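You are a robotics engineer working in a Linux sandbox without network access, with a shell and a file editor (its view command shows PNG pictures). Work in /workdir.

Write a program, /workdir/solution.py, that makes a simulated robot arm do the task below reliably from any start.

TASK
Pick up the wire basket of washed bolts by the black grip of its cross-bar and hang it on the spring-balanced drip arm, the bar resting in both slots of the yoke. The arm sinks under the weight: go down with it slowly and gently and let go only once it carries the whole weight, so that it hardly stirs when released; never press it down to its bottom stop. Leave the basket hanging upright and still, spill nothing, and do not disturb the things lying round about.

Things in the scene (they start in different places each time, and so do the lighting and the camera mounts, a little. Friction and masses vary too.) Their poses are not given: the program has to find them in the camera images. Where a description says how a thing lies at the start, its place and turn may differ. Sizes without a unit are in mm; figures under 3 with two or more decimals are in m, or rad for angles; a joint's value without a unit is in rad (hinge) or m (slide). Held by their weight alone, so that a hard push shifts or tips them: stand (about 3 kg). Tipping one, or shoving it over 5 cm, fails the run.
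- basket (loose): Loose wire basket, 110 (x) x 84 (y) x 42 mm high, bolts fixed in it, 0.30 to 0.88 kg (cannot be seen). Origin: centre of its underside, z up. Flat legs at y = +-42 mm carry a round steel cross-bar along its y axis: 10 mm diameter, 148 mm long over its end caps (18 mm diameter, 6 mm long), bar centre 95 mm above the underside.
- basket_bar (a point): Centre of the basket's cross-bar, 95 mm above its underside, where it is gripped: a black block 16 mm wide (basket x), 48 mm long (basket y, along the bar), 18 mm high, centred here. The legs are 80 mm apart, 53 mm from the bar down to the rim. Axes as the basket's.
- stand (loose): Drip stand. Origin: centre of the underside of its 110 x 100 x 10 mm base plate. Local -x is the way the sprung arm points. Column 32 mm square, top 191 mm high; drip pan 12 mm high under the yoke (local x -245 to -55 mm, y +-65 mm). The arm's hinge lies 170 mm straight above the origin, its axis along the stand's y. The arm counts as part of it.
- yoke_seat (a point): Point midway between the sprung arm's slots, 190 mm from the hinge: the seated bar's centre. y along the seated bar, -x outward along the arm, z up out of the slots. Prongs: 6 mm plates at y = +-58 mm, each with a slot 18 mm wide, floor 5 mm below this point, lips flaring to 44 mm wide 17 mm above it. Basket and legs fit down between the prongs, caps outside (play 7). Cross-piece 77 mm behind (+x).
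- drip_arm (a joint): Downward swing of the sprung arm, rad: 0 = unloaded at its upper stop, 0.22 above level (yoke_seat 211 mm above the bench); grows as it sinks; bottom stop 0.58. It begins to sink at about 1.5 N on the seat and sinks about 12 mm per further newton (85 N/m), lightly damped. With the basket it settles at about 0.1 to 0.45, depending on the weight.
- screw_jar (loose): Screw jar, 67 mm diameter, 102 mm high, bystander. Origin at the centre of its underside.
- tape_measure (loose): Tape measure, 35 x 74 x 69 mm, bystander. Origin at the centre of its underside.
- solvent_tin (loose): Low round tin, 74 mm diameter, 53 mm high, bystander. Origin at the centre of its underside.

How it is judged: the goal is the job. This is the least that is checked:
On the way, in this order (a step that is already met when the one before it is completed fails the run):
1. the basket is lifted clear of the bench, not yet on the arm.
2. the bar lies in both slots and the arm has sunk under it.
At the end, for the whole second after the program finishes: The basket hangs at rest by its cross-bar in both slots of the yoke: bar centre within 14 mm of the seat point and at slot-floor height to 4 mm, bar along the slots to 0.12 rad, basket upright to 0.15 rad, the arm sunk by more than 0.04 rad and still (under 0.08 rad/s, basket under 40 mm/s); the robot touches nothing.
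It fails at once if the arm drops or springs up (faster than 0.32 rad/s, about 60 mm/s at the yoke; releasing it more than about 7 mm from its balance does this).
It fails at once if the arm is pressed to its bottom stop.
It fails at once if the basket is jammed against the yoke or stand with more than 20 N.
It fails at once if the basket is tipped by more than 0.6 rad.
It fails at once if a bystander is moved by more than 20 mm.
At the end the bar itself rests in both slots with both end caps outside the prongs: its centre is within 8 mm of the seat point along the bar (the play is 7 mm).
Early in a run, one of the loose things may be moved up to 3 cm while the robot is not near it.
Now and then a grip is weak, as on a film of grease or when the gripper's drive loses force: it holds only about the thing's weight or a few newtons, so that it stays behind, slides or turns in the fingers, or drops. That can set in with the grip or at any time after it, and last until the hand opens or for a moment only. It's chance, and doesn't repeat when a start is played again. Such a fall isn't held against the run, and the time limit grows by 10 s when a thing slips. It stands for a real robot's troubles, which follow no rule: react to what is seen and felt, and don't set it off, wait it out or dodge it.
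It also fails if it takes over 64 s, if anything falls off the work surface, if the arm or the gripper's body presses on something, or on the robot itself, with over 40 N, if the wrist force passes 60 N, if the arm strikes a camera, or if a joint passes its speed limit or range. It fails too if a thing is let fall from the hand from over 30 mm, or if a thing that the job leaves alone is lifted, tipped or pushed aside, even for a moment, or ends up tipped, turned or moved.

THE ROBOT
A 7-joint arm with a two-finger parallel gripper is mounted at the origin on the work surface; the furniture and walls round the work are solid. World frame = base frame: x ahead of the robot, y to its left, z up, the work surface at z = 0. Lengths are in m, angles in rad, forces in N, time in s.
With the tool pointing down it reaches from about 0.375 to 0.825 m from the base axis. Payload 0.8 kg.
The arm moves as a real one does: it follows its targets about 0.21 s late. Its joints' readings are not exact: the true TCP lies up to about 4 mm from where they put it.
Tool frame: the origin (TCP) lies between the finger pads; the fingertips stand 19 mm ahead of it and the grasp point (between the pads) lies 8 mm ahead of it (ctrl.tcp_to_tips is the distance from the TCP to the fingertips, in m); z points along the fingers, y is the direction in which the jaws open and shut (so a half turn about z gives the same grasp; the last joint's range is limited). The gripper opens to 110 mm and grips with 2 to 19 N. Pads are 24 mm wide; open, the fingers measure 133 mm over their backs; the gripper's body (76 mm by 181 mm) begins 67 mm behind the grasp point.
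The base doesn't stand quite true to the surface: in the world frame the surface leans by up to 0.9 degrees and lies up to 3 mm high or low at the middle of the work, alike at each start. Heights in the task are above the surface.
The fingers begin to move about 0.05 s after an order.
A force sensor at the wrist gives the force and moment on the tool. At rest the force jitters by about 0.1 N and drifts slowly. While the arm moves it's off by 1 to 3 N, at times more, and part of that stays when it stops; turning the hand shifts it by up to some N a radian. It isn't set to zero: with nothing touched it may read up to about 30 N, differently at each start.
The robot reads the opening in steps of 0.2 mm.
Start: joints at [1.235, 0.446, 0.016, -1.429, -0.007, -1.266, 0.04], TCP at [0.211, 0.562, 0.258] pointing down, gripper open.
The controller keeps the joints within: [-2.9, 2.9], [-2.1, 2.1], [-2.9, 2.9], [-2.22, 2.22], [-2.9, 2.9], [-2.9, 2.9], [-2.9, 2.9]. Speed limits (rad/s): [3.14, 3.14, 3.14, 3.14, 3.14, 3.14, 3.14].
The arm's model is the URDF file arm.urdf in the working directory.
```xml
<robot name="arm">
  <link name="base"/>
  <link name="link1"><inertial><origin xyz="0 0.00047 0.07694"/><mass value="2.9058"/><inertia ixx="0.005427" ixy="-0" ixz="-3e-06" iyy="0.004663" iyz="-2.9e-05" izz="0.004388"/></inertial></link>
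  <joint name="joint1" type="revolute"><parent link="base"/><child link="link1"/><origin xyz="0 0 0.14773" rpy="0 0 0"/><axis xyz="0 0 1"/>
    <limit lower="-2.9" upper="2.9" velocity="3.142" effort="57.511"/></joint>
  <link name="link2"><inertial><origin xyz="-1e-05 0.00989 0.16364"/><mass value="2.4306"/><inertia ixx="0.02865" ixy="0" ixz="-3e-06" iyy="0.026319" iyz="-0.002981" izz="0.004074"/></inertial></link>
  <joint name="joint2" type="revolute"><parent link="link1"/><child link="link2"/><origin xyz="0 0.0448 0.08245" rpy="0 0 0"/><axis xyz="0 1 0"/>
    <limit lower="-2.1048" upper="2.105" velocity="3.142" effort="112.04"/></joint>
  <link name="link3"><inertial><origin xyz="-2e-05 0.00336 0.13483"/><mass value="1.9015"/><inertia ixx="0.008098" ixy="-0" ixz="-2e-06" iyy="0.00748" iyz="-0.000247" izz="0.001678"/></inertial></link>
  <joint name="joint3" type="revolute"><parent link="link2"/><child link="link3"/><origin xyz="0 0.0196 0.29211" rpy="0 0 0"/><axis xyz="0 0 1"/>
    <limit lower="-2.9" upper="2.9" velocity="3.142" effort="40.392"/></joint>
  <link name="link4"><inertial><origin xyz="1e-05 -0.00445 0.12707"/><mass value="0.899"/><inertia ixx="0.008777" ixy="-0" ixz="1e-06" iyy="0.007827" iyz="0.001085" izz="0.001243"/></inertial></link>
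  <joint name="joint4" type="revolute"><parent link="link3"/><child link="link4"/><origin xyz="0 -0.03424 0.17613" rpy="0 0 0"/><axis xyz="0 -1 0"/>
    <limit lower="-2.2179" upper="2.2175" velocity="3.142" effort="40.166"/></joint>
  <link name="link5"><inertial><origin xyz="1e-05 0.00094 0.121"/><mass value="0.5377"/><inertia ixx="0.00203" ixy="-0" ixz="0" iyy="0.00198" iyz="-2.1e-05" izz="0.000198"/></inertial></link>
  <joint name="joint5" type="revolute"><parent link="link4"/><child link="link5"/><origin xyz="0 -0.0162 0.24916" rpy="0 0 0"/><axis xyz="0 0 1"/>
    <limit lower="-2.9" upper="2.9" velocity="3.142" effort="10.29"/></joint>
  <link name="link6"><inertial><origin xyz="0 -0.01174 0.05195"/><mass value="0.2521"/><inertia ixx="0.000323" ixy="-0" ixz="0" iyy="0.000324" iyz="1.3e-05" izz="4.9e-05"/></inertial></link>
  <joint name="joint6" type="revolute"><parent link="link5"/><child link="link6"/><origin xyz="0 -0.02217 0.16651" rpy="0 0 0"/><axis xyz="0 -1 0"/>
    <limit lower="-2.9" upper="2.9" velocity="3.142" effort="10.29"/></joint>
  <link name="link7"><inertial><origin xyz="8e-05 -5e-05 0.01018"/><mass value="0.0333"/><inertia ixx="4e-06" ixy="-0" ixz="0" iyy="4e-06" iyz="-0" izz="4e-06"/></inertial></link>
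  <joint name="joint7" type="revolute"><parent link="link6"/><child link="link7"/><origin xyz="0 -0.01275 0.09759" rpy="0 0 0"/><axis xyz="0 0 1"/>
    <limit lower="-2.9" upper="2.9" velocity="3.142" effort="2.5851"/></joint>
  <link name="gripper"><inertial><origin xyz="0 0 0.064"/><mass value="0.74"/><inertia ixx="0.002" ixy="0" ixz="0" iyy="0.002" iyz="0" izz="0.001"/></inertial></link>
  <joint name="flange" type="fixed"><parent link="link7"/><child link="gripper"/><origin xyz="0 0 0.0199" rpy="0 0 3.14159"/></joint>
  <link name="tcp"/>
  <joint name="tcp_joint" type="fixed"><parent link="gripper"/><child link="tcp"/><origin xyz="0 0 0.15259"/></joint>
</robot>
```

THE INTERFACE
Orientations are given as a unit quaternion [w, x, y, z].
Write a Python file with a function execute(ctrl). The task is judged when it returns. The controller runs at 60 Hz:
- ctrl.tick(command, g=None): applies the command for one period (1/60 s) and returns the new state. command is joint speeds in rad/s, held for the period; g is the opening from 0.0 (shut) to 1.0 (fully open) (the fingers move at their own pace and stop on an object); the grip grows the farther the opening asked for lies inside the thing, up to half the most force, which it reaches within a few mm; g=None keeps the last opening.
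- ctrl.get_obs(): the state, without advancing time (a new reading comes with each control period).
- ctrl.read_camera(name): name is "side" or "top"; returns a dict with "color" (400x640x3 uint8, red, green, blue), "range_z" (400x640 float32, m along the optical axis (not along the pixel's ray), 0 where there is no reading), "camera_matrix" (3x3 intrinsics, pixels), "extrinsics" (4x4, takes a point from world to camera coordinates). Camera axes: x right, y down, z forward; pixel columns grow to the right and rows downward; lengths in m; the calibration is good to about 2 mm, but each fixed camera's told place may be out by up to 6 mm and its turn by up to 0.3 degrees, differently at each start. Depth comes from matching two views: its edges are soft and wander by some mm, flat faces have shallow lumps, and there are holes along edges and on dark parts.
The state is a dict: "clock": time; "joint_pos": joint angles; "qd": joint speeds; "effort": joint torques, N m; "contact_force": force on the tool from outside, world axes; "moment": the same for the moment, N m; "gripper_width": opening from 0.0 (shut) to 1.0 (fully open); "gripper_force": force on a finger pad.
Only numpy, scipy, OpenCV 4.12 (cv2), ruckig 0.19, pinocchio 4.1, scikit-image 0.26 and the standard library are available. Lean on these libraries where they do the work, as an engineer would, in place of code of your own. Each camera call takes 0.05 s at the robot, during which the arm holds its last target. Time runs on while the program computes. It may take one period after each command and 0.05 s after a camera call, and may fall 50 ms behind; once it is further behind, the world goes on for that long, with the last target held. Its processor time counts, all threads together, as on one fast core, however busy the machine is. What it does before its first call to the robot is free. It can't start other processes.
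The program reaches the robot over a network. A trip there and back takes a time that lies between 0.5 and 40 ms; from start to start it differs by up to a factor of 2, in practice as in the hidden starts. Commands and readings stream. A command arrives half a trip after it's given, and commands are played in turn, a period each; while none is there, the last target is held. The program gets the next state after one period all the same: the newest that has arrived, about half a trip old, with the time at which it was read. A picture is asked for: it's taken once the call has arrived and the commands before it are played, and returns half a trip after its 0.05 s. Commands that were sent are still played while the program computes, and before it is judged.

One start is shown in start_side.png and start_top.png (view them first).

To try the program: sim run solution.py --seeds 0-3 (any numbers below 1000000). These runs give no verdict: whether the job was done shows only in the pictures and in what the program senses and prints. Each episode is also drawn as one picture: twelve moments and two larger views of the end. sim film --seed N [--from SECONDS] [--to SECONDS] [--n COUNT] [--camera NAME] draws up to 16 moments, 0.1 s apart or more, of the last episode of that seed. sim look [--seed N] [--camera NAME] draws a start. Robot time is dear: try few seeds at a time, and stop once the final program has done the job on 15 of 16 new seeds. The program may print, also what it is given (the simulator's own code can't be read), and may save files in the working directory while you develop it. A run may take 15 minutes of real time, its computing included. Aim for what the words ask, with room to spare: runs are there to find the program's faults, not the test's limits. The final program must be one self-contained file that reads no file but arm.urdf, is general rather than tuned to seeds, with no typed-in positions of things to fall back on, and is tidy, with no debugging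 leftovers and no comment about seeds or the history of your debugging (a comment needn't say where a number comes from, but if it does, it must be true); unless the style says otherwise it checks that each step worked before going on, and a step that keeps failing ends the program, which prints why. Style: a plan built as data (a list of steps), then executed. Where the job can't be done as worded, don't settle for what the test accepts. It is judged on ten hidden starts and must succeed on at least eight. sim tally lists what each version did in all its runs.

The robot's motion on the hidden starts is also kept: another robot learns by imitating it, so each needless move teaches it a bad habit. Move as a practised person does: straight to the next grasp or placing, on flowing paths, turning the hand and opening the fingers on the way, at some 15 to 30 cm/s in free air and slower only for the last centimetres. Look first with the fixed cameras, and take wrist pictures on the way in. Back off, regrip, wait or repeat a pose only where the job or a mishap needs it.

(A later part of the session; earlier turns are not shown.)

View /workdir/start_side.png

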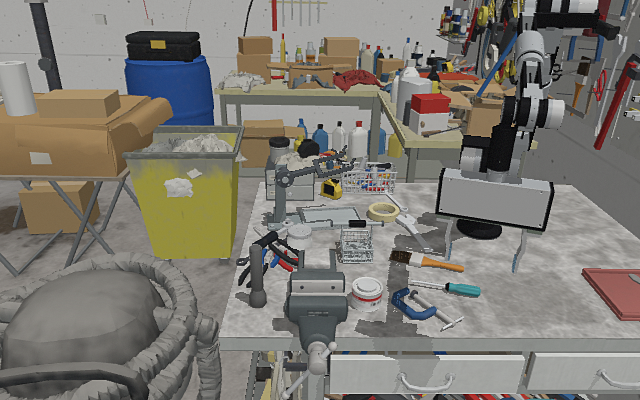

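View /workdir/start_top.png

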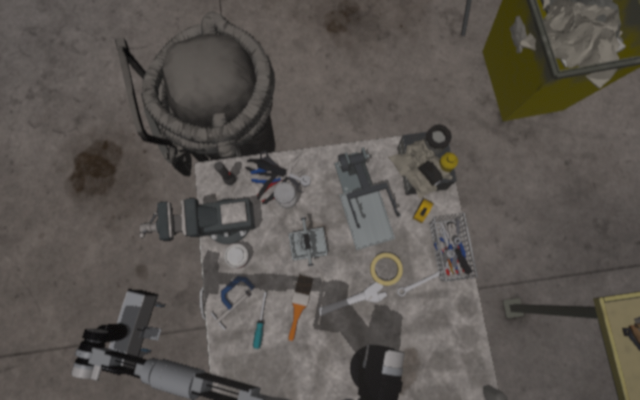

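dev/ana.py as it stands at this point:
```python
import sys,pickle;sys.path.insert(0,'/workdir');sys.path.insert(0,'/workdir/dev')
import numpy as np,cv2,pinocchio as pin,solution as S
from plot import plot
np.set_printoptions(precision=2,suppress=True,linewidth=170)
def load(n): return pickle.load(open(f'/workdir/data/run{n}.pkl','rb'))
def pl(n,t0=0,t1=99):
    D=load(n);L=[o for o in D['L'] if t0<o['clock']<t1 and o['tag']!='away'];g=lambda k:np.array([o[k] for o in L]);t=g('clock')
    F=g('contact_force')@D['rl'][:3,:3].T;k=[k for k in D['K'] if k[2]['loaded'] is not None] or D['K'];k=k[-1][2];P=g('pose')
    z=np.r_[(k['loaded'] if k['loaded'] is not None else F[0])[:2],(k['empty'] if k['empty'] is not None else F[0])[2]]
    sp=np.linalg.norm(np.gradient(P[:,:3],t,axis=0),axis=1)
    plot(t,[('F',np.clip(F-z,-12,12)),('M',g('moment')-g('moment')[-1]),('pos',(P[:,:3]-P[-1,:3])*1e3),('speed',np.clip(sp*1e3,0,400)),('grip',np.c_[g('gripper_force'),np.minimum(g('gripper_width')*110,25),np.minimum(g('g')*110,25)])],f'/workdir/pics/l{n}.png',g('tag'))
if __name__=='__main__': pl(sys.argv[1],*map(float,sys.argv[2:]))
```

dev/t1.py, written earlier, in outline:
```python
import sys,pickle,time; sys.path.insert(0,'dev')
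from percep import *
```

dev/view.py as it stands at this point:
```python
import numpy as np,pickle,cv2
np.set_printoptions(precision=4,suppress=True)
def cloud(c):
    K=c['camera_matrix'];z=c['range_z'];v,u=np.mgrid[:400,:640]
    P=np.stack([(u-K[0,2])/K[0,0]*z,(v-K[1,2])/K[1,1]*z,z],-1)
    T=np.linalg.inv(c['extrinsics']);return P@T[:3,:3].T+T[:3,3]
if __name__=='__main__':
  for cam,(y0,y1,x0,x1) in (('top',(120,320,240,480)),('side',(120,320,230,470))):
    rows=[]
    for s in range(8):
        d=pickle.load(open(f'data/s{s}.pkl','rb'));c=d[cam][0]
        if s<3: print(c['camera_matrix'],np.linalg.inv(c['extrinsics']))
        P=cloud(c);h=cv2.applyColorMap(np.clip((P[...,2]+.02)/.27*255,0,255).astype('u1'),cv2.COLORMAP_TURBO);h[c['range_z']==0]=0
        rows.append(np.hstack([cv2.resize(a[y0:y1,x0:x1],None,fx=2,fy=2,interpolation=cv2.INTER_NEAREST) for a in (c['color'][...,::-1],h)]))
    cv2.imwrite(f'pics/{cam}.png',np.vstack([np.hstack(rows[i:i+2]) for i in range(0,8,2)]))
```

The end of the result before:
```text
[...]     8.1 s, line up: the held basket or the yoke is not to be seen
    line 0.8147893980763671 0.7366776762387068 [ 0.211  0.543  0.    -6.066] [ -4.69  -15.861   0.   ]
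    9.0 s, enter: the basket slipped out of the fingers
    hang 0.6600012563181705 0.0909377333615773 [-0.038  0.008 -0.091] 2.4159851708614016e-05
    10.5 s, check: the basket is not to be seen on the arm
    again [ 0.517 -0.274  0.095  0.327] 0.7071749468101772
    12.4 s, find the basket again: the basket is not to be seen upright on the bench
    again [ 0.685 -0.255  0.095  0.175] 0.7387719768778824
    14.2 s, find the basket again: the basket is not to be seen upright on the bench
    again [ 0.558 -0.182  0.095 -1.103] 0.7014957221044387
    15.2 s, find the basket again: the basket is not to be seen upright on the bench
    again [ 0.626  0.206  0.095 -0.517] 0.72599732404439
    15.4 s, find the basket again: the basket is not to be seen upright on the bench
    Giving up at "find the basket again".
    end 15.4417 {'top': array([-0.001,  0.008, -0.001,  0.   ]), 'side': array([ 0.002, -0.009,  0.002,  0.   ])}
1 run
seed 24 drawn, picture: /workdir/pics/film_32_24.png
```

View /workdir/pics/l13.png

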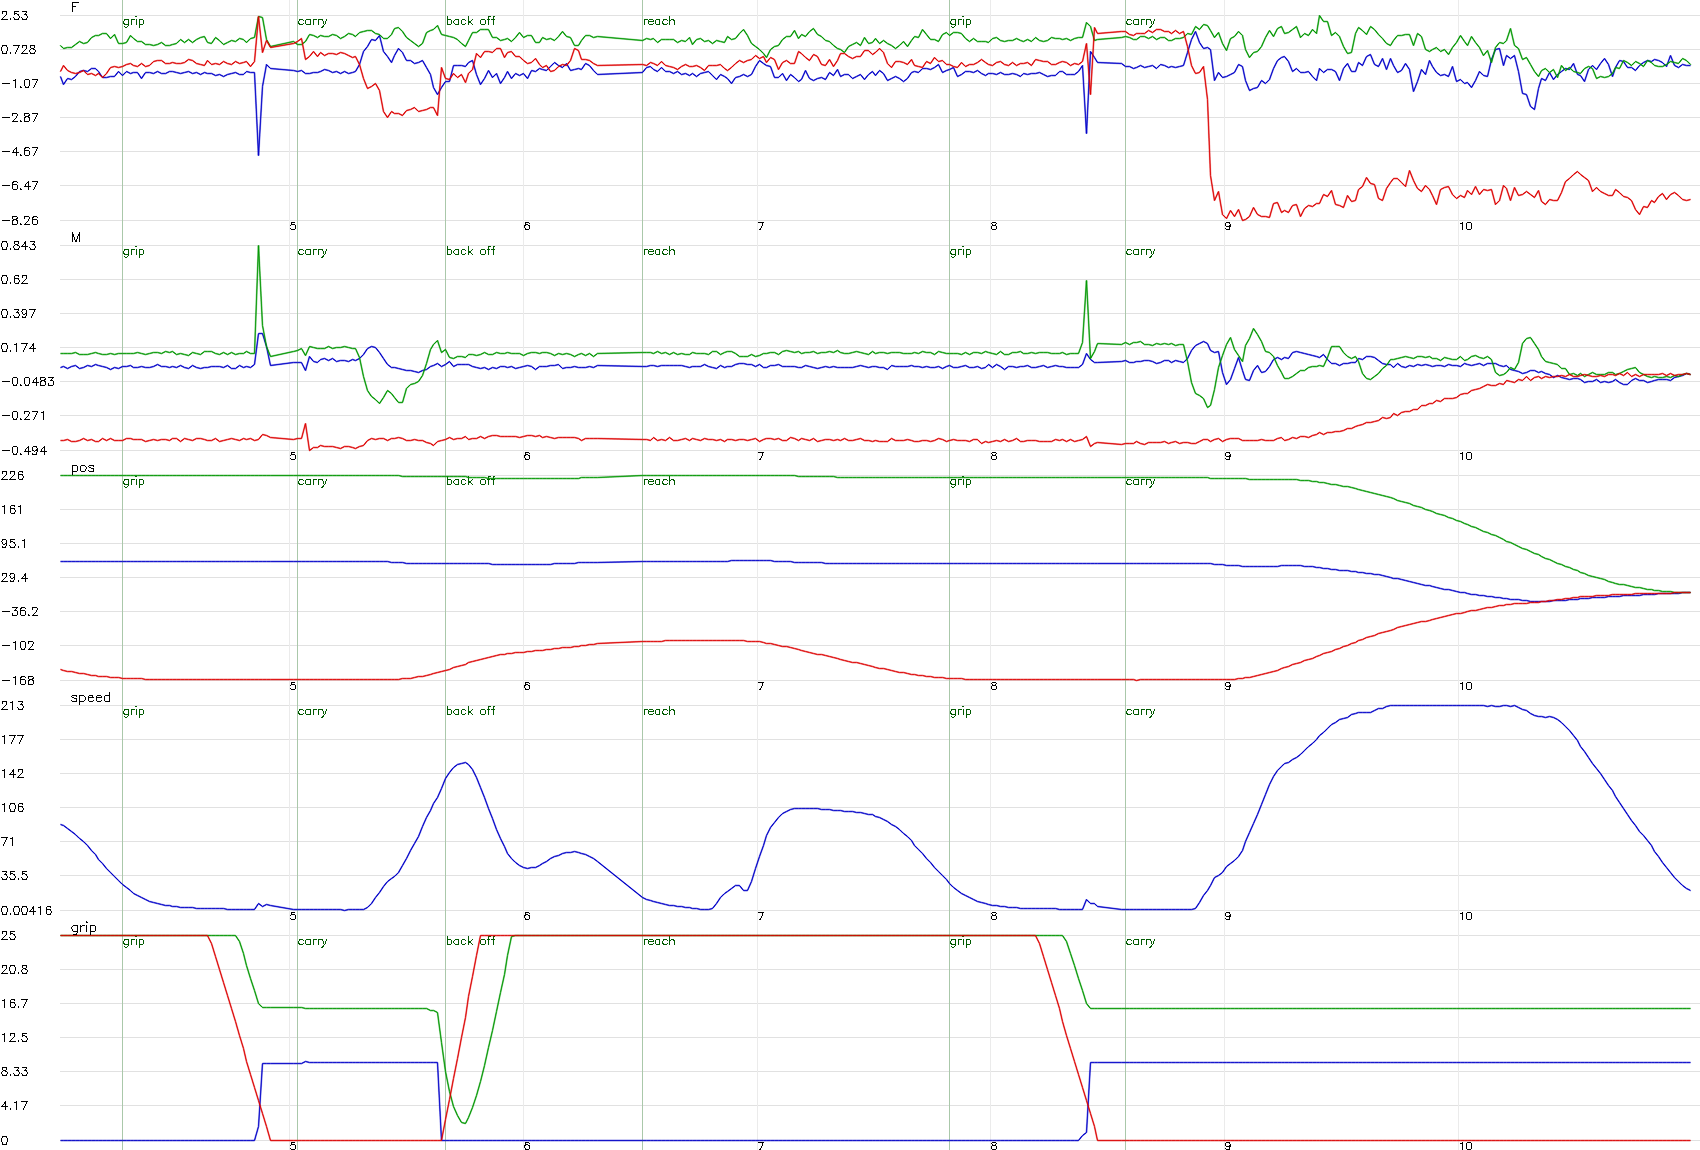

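```bash
cd /workdir; python3 dev/ana.py 24 4 10; python3 dev/ana.py 21 5 18; cat > dev/s24.py <<'E'
from ana import *
from t1 import over
import view
D=load(sys.argv[1]);lv={c:pin.SE3(m) for c,m in D['level'].items()};K=[k for k in D['K'] if k[0]=='line up'][-1][2]
sh=lambda tag,c:[i[2] for i in D['I'] if i[0]==tag and i[1]==c]
ims=[]
s=sh('line up','top')[-3:];v=S.View(s,lv['top']);h=K['pose']+K['error']['top'];b,q=v.fit(S.BASKET,h,[0,1])
ims.append(over(s[0],v,[(S.BASKET,h)],h[:3],5,50))
c=s[0];P=view.cloud(c);hh=cv2.applyColorMap(np.clip((P[...,2]+.02)/.42*255,0,255).astype('u1'),cv2.COLORMAP_TURBO);hh[c['range_z']==0]=0
ims.append(over(dict(color=hh[...,::-1]//4*3),v,[(S.BASKET,b)],h[:3],5,50))
c,shn,us=v.evidence(S.BASKET,b,[]);e=np.dstack([shn*us+.3*~us,shn*us,v.silhouette(S.BASKET,b,c,shn.shape)*us]);ims.append(cv2.resize(np.uint8(e*255),(500,500),interpolation=0))
K=[k for k in D['K'] if k[0]=='sight the bar'][-1][2];s=sh('sight the bar','side');v=S.View(s,lv['side']);b=K['bar']+K['error']['side']
ims.append(over(s[0],v,[(S.HANDLE,b),(S.HAND,K['pose']+K['error']['side'])],b[:3]+[0,0,.1],4,62));ims[-1]=cv2.resize(ims[-1],(500,500))
s=sh('check','side');ims.append(over(s[0],S.View(s,lv['side']),[],K['seat'][:3]-[0,0,.05],5,50))
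ims.append(over(sh('away','top')[0],S.View(sh('away','top'),lv['top']),[],K['seat'][:3]-[0,0,.05],5,50))
cv2.imwrite('pics/a.png',np.vstack([np.hstack(ims[:3]),np.hstack(ims[3:])]))
E
python3 dev/s24.py 24; sim film --seed 24 --from 5 --to 10 --n 12 --camera side
```

View /workdir/pics/a.png

View /workdir/pics/l24.png

View /workdir/pics/l21.png

```text
picture: /workdir/pics/part_0_24.png
```

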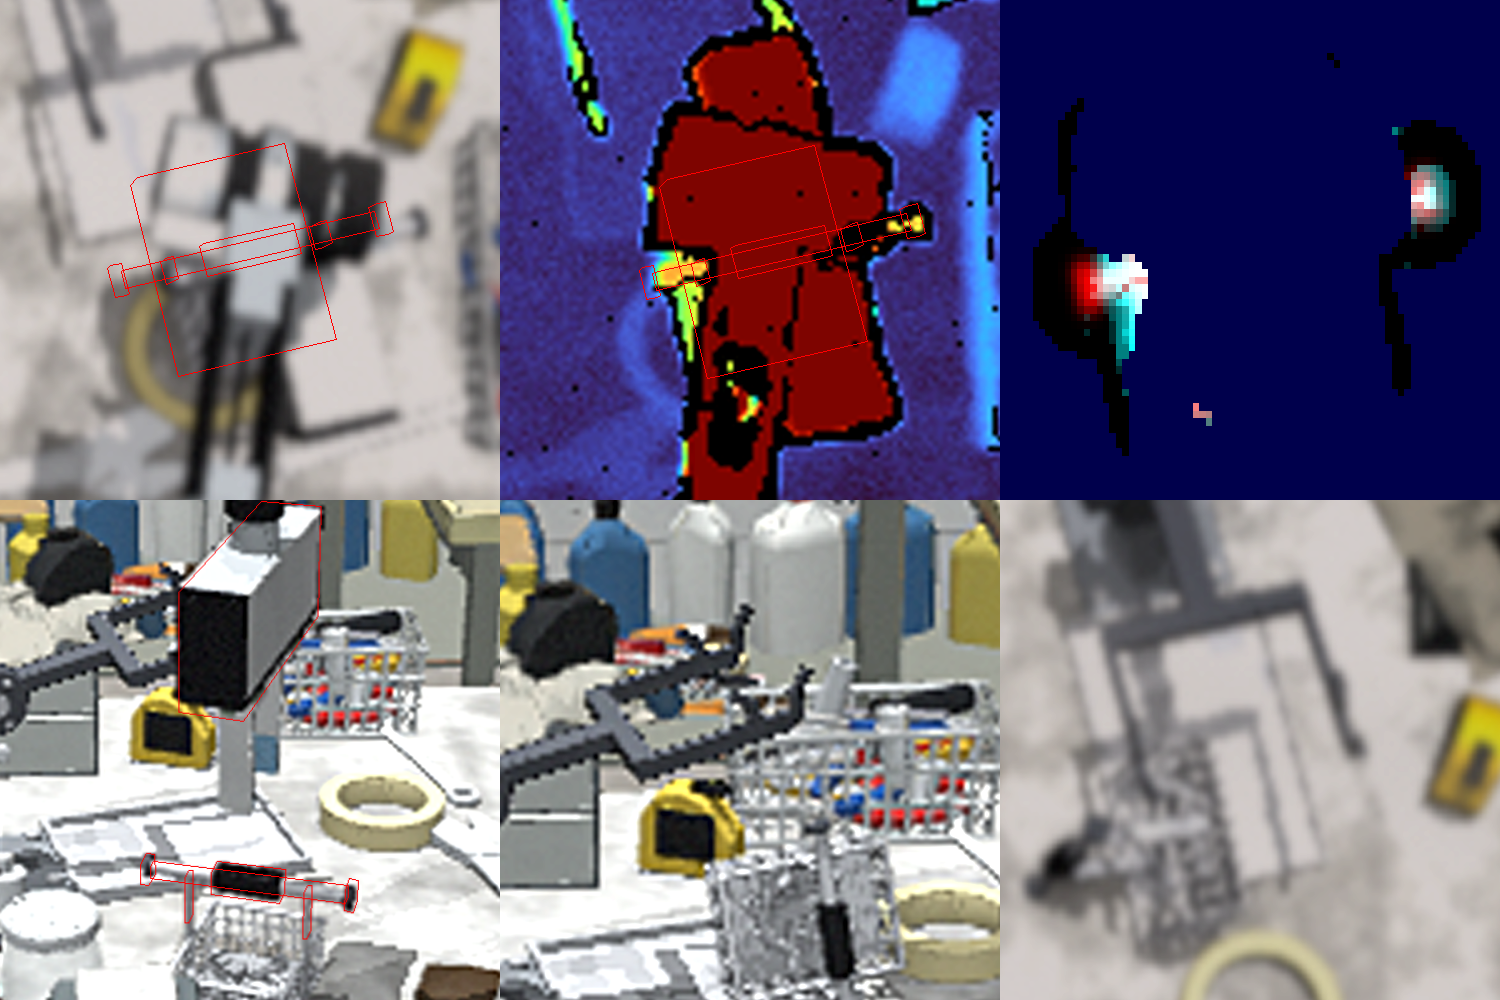

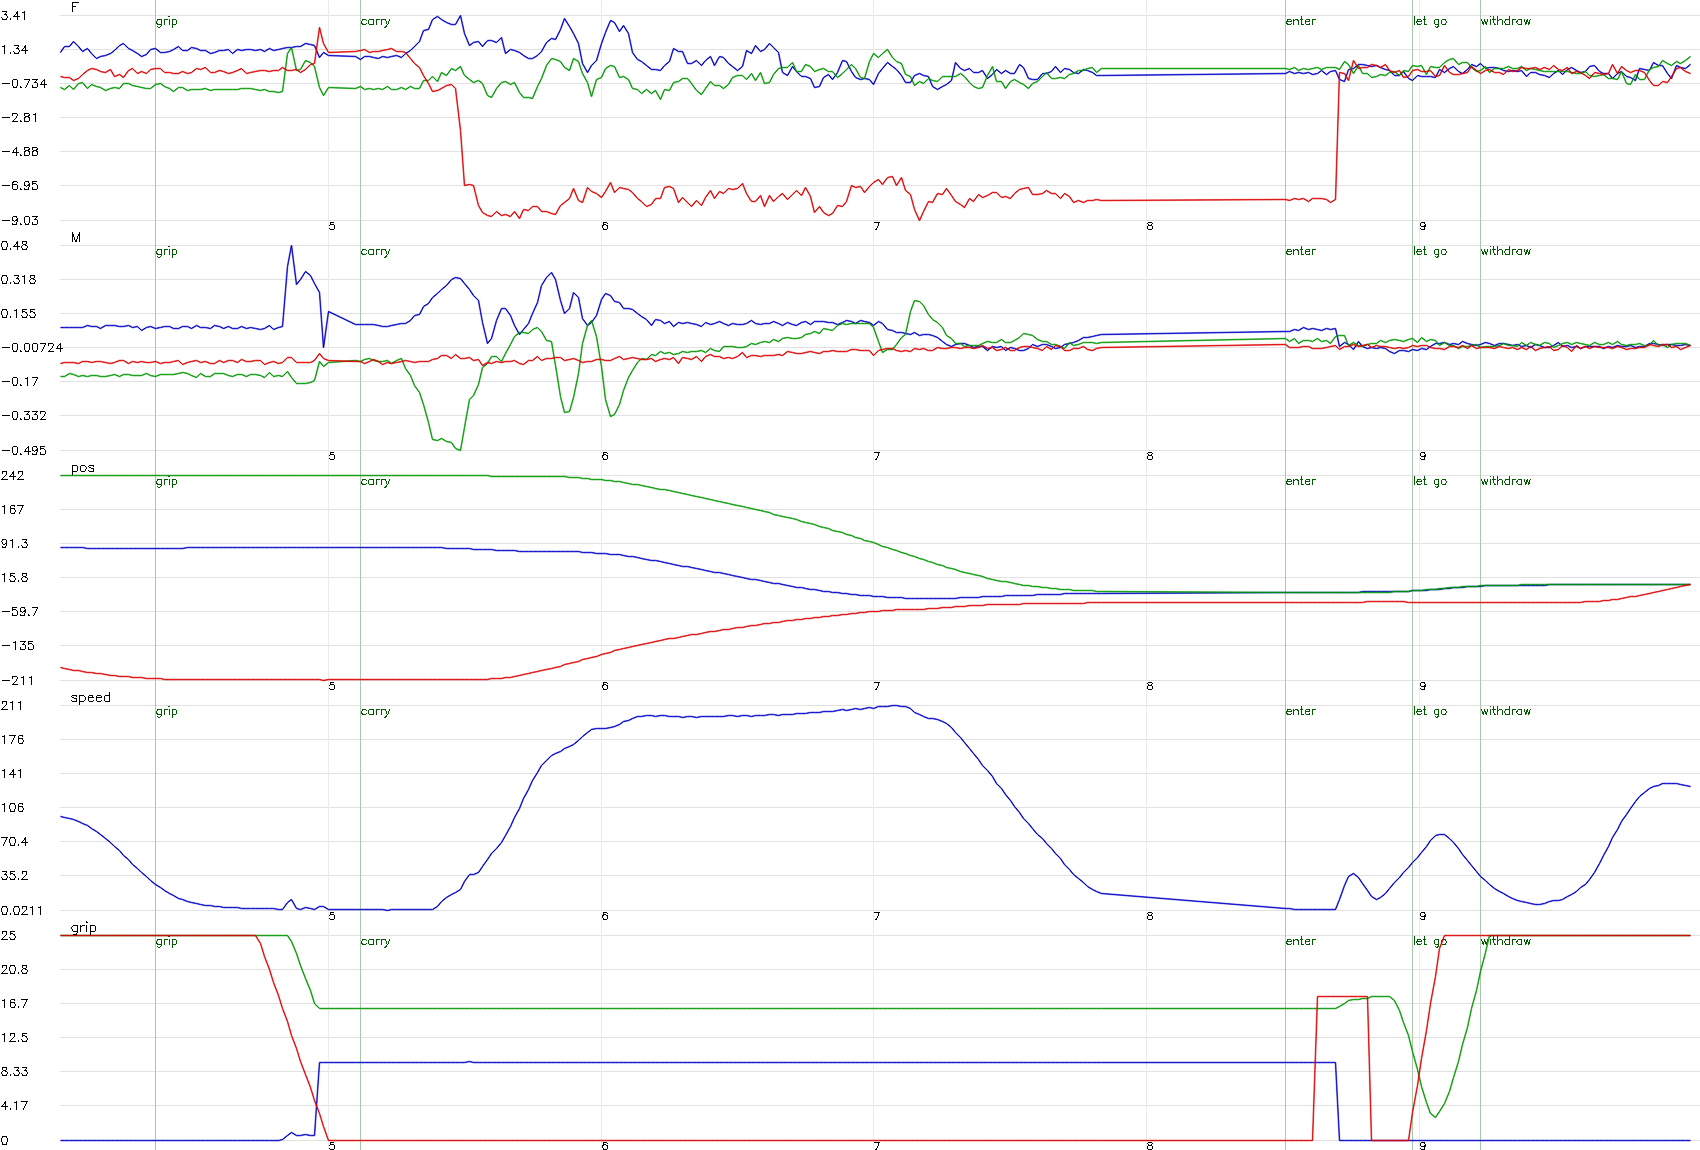

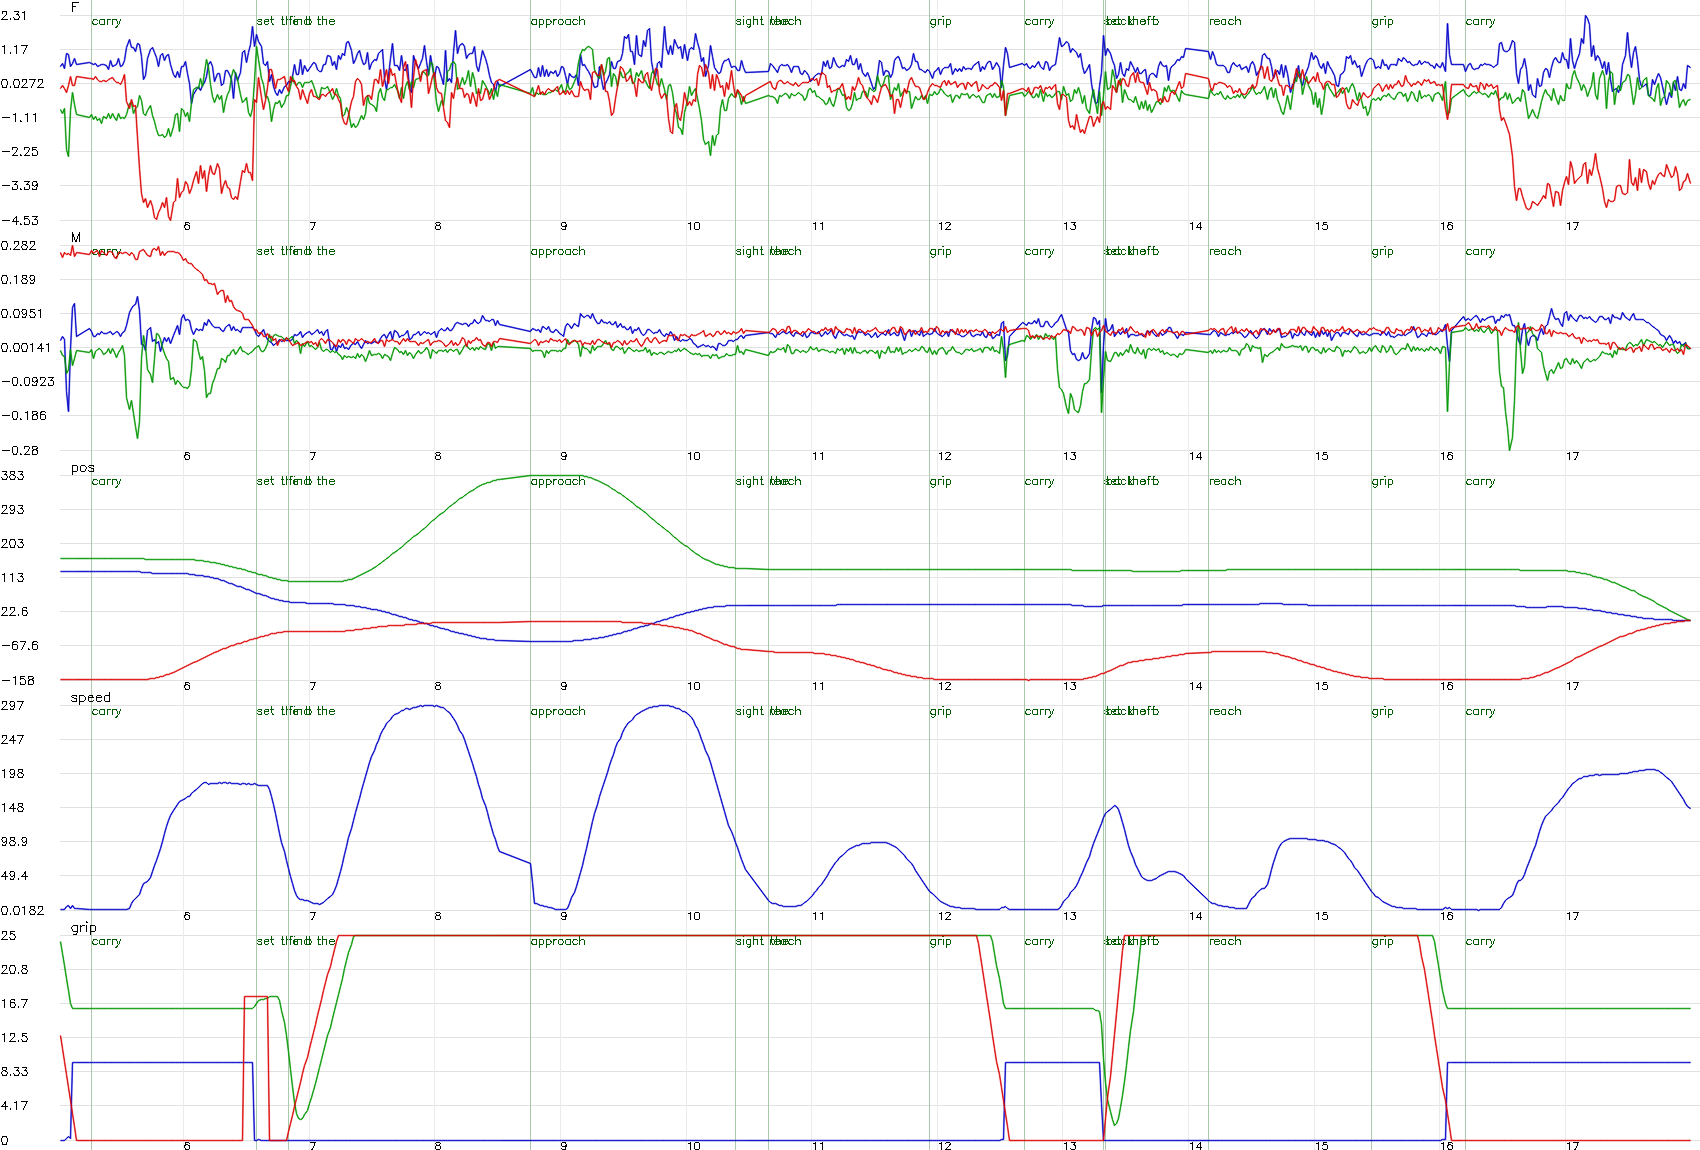

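```bash
cd /workdir; cat > dev/s25.py <<'E'
from ana import *
from t1 import over
ENDS=S.Shape(S.HANDLE_BOXES,cut=-.035);ims=[]
for n in sys.argv[1:]:
    D=load(n);lv={c:pin.SE3(m) for c,m in D['level'].items()};K=[k for k in D['K'] if k[0]=='line up'][-1][2]
    sh=lambda tag,c:[i[2] for i in D['I'] if i[0]==tag and i[1]==c]
    s=sh('line up','top')[-3:];v=S.View(s,lv['top']);e=v.hand_error(K['pose']);h=K['pose']+e
    h0=K['pose']+K['error']['top'];b,q=v.fit(S.BASKET,h0,[0,1]);b2,q2=v.fit(ENDS,b,[0,1]);b2,q2=v.fit(ENDS,b2,[0,1])
    M=lambda tag,sl:np.array([o['moment'] for o in D['L'] if o['tag']==tag])[sl].mean(0)
    W=K['empty'][2]-K['loaded'][2];m=(M('lower',slice(15,40)) if n!='24' else M('enter',slice(0,8)))-M('after',slice(None));m=m@S.turn(h[3])
    Kg=[k for k in D['K'] if k[0]=='grip'][-1][2]
    print(n,'dtop0',K['error']['top'][:3]*1e3,'now',e[:3]*1e3,'basket',S.relative(b,h)[:2]*1e3,'%.2f'%q,'bar',S.relative(b2,h)[:2]*1e3,'%.2f'%q2,'com y %.1f'%(-m[0]/W*1e3),'W %.1f'%W,'gyaw %.2f'%Kg['bar'][3])
    if n in('24','13','21','8'):ims.append(over(s[0],v,[(ENDS,b2),(S.HAND,h)],h[:3]+[0,0,.05],4,60))
cv2.imwrite('pics/a.png',np.hstack(ims))
E
python3 dev/s25.py 0 1 2 3 4 5 6 7 8 9 10 11 12 13 14 15 21 24
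```

View /workdir/pics/a.png

View /workdir/pics/part_0_24.png

```text
0 dtop0 [11.2 -2.1 -0.6] now [ 3.2  1.6 -0.8] basket [1.8 1.1] 0.98 bar [1.9 2.6] 0.92 com y 3.0 W 3.5 gyaw 0.76
1 dtop0 [1.  4.9 1.5] now [-3.8  7.9  0.7] basket [ 0.5 -1.1] 0.97 bar [ 0.9 -0.5] 0.91 com y 1.2 W 7.1 gyaw -1.23
2 dtop0 [ 9.1 -3.   0.7] now [ 2.6  0.  -0.8] basket [ 0.6 -2.5] 0.91 bar [ 1.  -1.2] 0.84 com y -2.2 W 5.1 gyaw -1.74
3 dtop0 [ 2.5 -5.9  3. ] now [ 0.2 -4.   6. ] basket [ 0.8 -2.7] 0.97 bar [ 0.1 -4. ] 0.93 com y -1.7 W 7.1 gyaw 0.16
4 dtop0 [ 2.2  0.4 -4. ] now [-6.7  1.1 -4.4] basket [-0.3 -1.3] 0.97 bar [ 0.8 -2. ] 0.92 com y -1.0 W 3.9 gyaw -0.32
5 dtop0 [ 6.4  0.1 -0.6] now [-0.7 -0.1 -1.2] basket [ 1.4 -1.7] 0.96 bar [ 1.6 -2.7] 0.88 com y -1.1 W 4.5 gyaw 0.92
6 dtop0 [ 5.8 -4.3  0.6] now [-0.5 -1.4  3.3] basket [ 0.6 -4. ] 0.94 bar [ 1. -4.] 0.95 com y -2.3 W 6.3 gyaw -0.91
7 dtop0 [ 5.4 -2.   1.5] now [0.7 0.5 2. ] basket [ 1.2 -3.7] 0.98 bar [ 0.6 -3.3] 0.91 com y -2.2 W 5.9 gyaw 0.02
8 dtop0 [ 3.6 -2.1  3.7] now [-1.7  0.4  5.4] basket [-0.2 -0.2] 0.98 bar [-0.6 -0.2] 0.91 com y 2.7 W 7.7 gyaw -0.33
9 dtop0 [13.5 -0.  -3. ] now [ 6.5  1.2 -3.6] basket [ 1.3 -1.9] 0.96 bar [ 1.6 -2.1] 0.93 com y -0.6 W 4.9 gyaw 0.29
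10 dtop0 [ 5.9 -0.1  2.3] now [-0.2  0.9 -0.1] basket [-0.5 -1.9] 0.96 bar [-0.5 -1.9] 0.00 com y -0.0 W 4.5 gyaw -1.18
11 dtop0 [-3.8 -1.5 -0.1] now [-8.4 -1.8  1.1] basket [-0.2  1.5] 0.98 bar [0.3 1.4] 0.90 com y 1.4 W 5.0 gyaw 0.52
12 dtop0 [7.  3.2 2.4] now [-1.2  3.9  2.7] basket [0.6 0.4] 0.98 bar [1.2 0.1] 0.89 com y 0.8 W 6.4 gyaw 0.94
13 dtop0 [9.  0.2 5.6] now [3.5 2.1 5.8] basket [0.6 2. ] 0.98 bar [0.1 2.7] 0.89 com y 4.0 W 7.1 gyaw -0.17
14 dtop0 [0.5 3.9 0.9] now [-1.9  7.2  2. ] basket [0.3 0.2] 0.98 bar [0.4 1.2] 0.90 com y 0.0 W 5.7 gyaw 0.15
15 dtop0 [3.7 1.  1.9] now [-0.1  2.1  0.3] basket [0.4 1.5] 0.93 bar [0.4 1.5] 0.00 com y 1.7 W 4.8 gyaw -0.12
21 dtop0 [10.   4.7  3.1] now [4.8 5.  2.4] basket [-1.1 -1.8] 0.98 bar [-1.6 -2.2] 0.93 com y -0.7 W 3.3 gyaw -0.57
24 dtop0 [-1.4  8.3 -0.6] now [-5.7  8.3  0.3] basket [ -0.5 -16.8] 0.74 bar [  0.2 -23.3] 0.84 com y -10.1 W 7.8 gyaw 1.25
```

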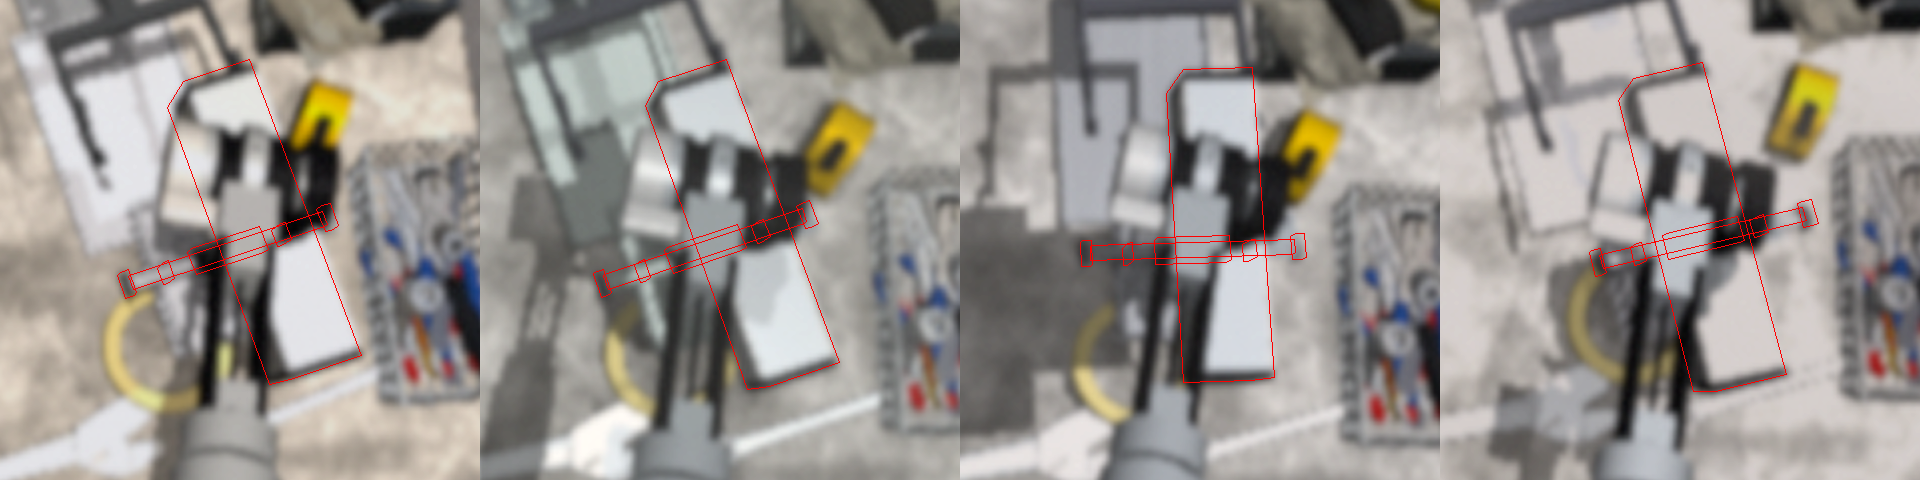

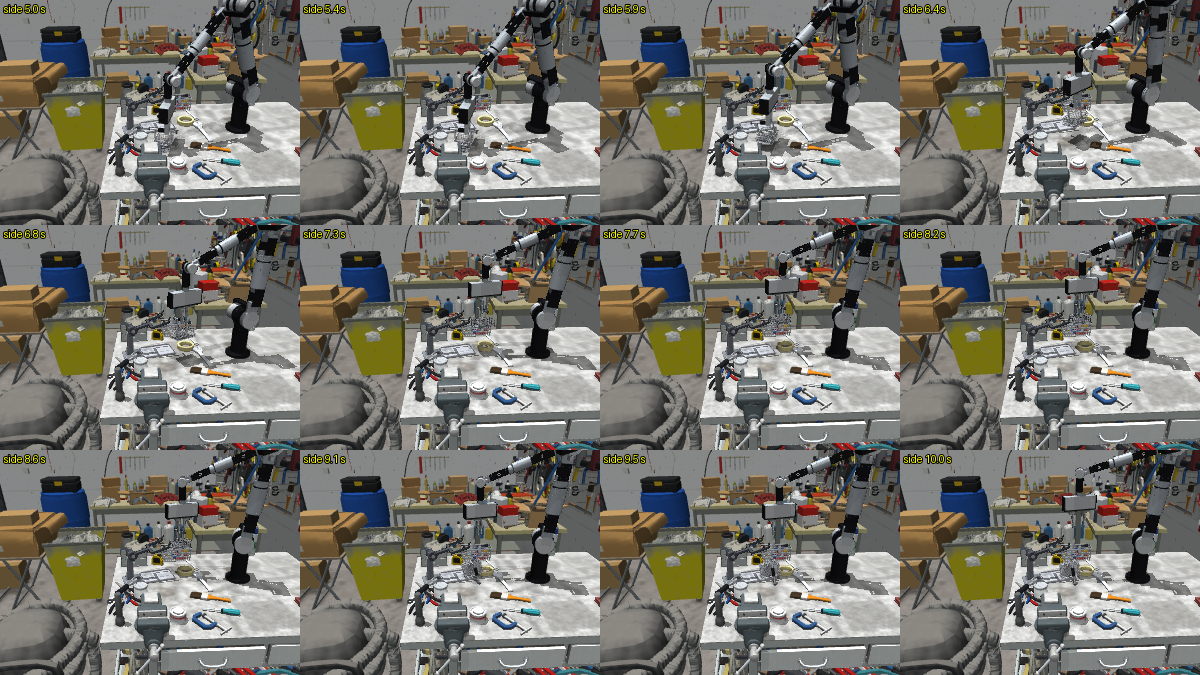

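```bash
cd /workdir; cat > dev/s26.py <<'E'
from ana import *
from t1 import over
D=load(24);lv={c:pin.SE3(m) for c,m in D['level'].items()}
K=[k for k in D['K'] if k[0]=='sight the bar'][-1][2];b=K['bar']+K['error']['side'];ims=[]
for i in D['I']:
    if i[0] in('survey','sight the bar') and i[1]=='side': print(i[3]['clock'],i[4]['clock']);ims.append(over(i[2],S.View([i[2]],lv['side']),[(S.HANDLE,b)],b[:3],6,45))
cv2.imwrite('pics/a.png',np.hstack(ims));print([(k[0],k[1],k[2]['pose'],k[2]['bar']) for k in D['K'][:5]])
E
python3 dev/s26.py; sim film --seed 24 --from 2.6 --to 5.2 --n 4 --camera side
```

View /workdir/pics/a.png

```text
0.15 0.2333
2.8417 2.925
2.925 3.0
[('survey', 0.2333, array([ 0.2,  0.6,  0.2, -0.4]), array([0.4, 0.2, 0.1, 1.2])), ('approach', 2.7083, array([0.4, 0.2, 0.2, 1.2]), array([0.4, 0.2, 0.1, 1.2])), ('sight the bar', 3.0, array([0.4, 0.2, 0.2, 1.2]), array([0.4, 0.2, 0.1, 1.3])), ('reach', 4.35, array([0.4, 0.2, 0.1, 1.3]), array([0.4, 0.2, 0.1, 1.3])), ('grip', 5.1, array([0.4, 0.2, 0.1, 1.3]), array([0.4, 0.2, 0.1, 1.3]))]
picture: /workdir/pics/part_1_24.png
```

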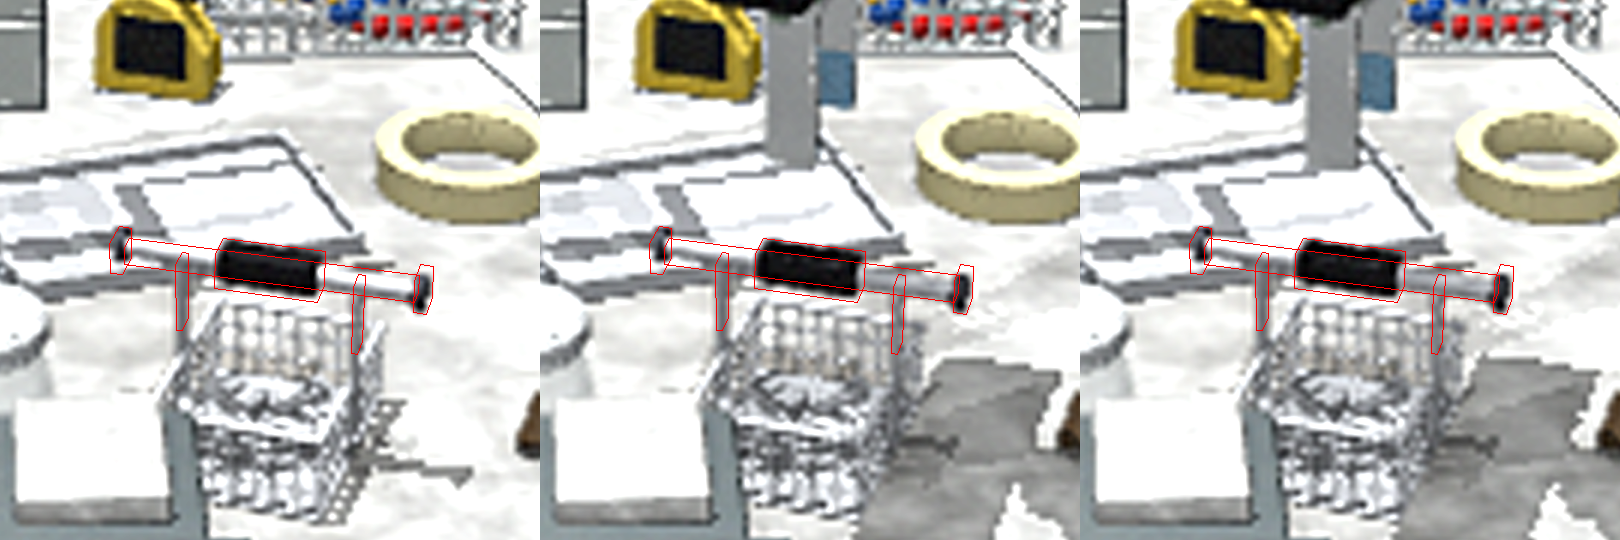

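```bash
cd /workdir; sim film --seed 24 --from 2.9 --to 4.4 --n 16 --camera side; python3 - <<'E'
import cv2,numpy as np,glob,os
f=max(glob.glob('pics/part_*_24.png'),key=os.path.getmtime);im=cv2.imread(f);print(im.shape)
T=[im[r*225:(r+1)*225,c*300:(c+1)*300][95:165,135:205] for r in range(4) for c in range(4)]
T=[cv2.resize(t,None,fx=5,fy=5,interpolation=cv2.INTER_CUBIC) for t in T]
cv2.imwrite('pics/a.png',np.vstack([np.hstack(T[i:i+4]) for i in range(0,16,4)]))
E
```

View /workdir/pics/a.png

```text
picture: /workdir/pics/part_2_24.png
(900, 1200, 3)
```

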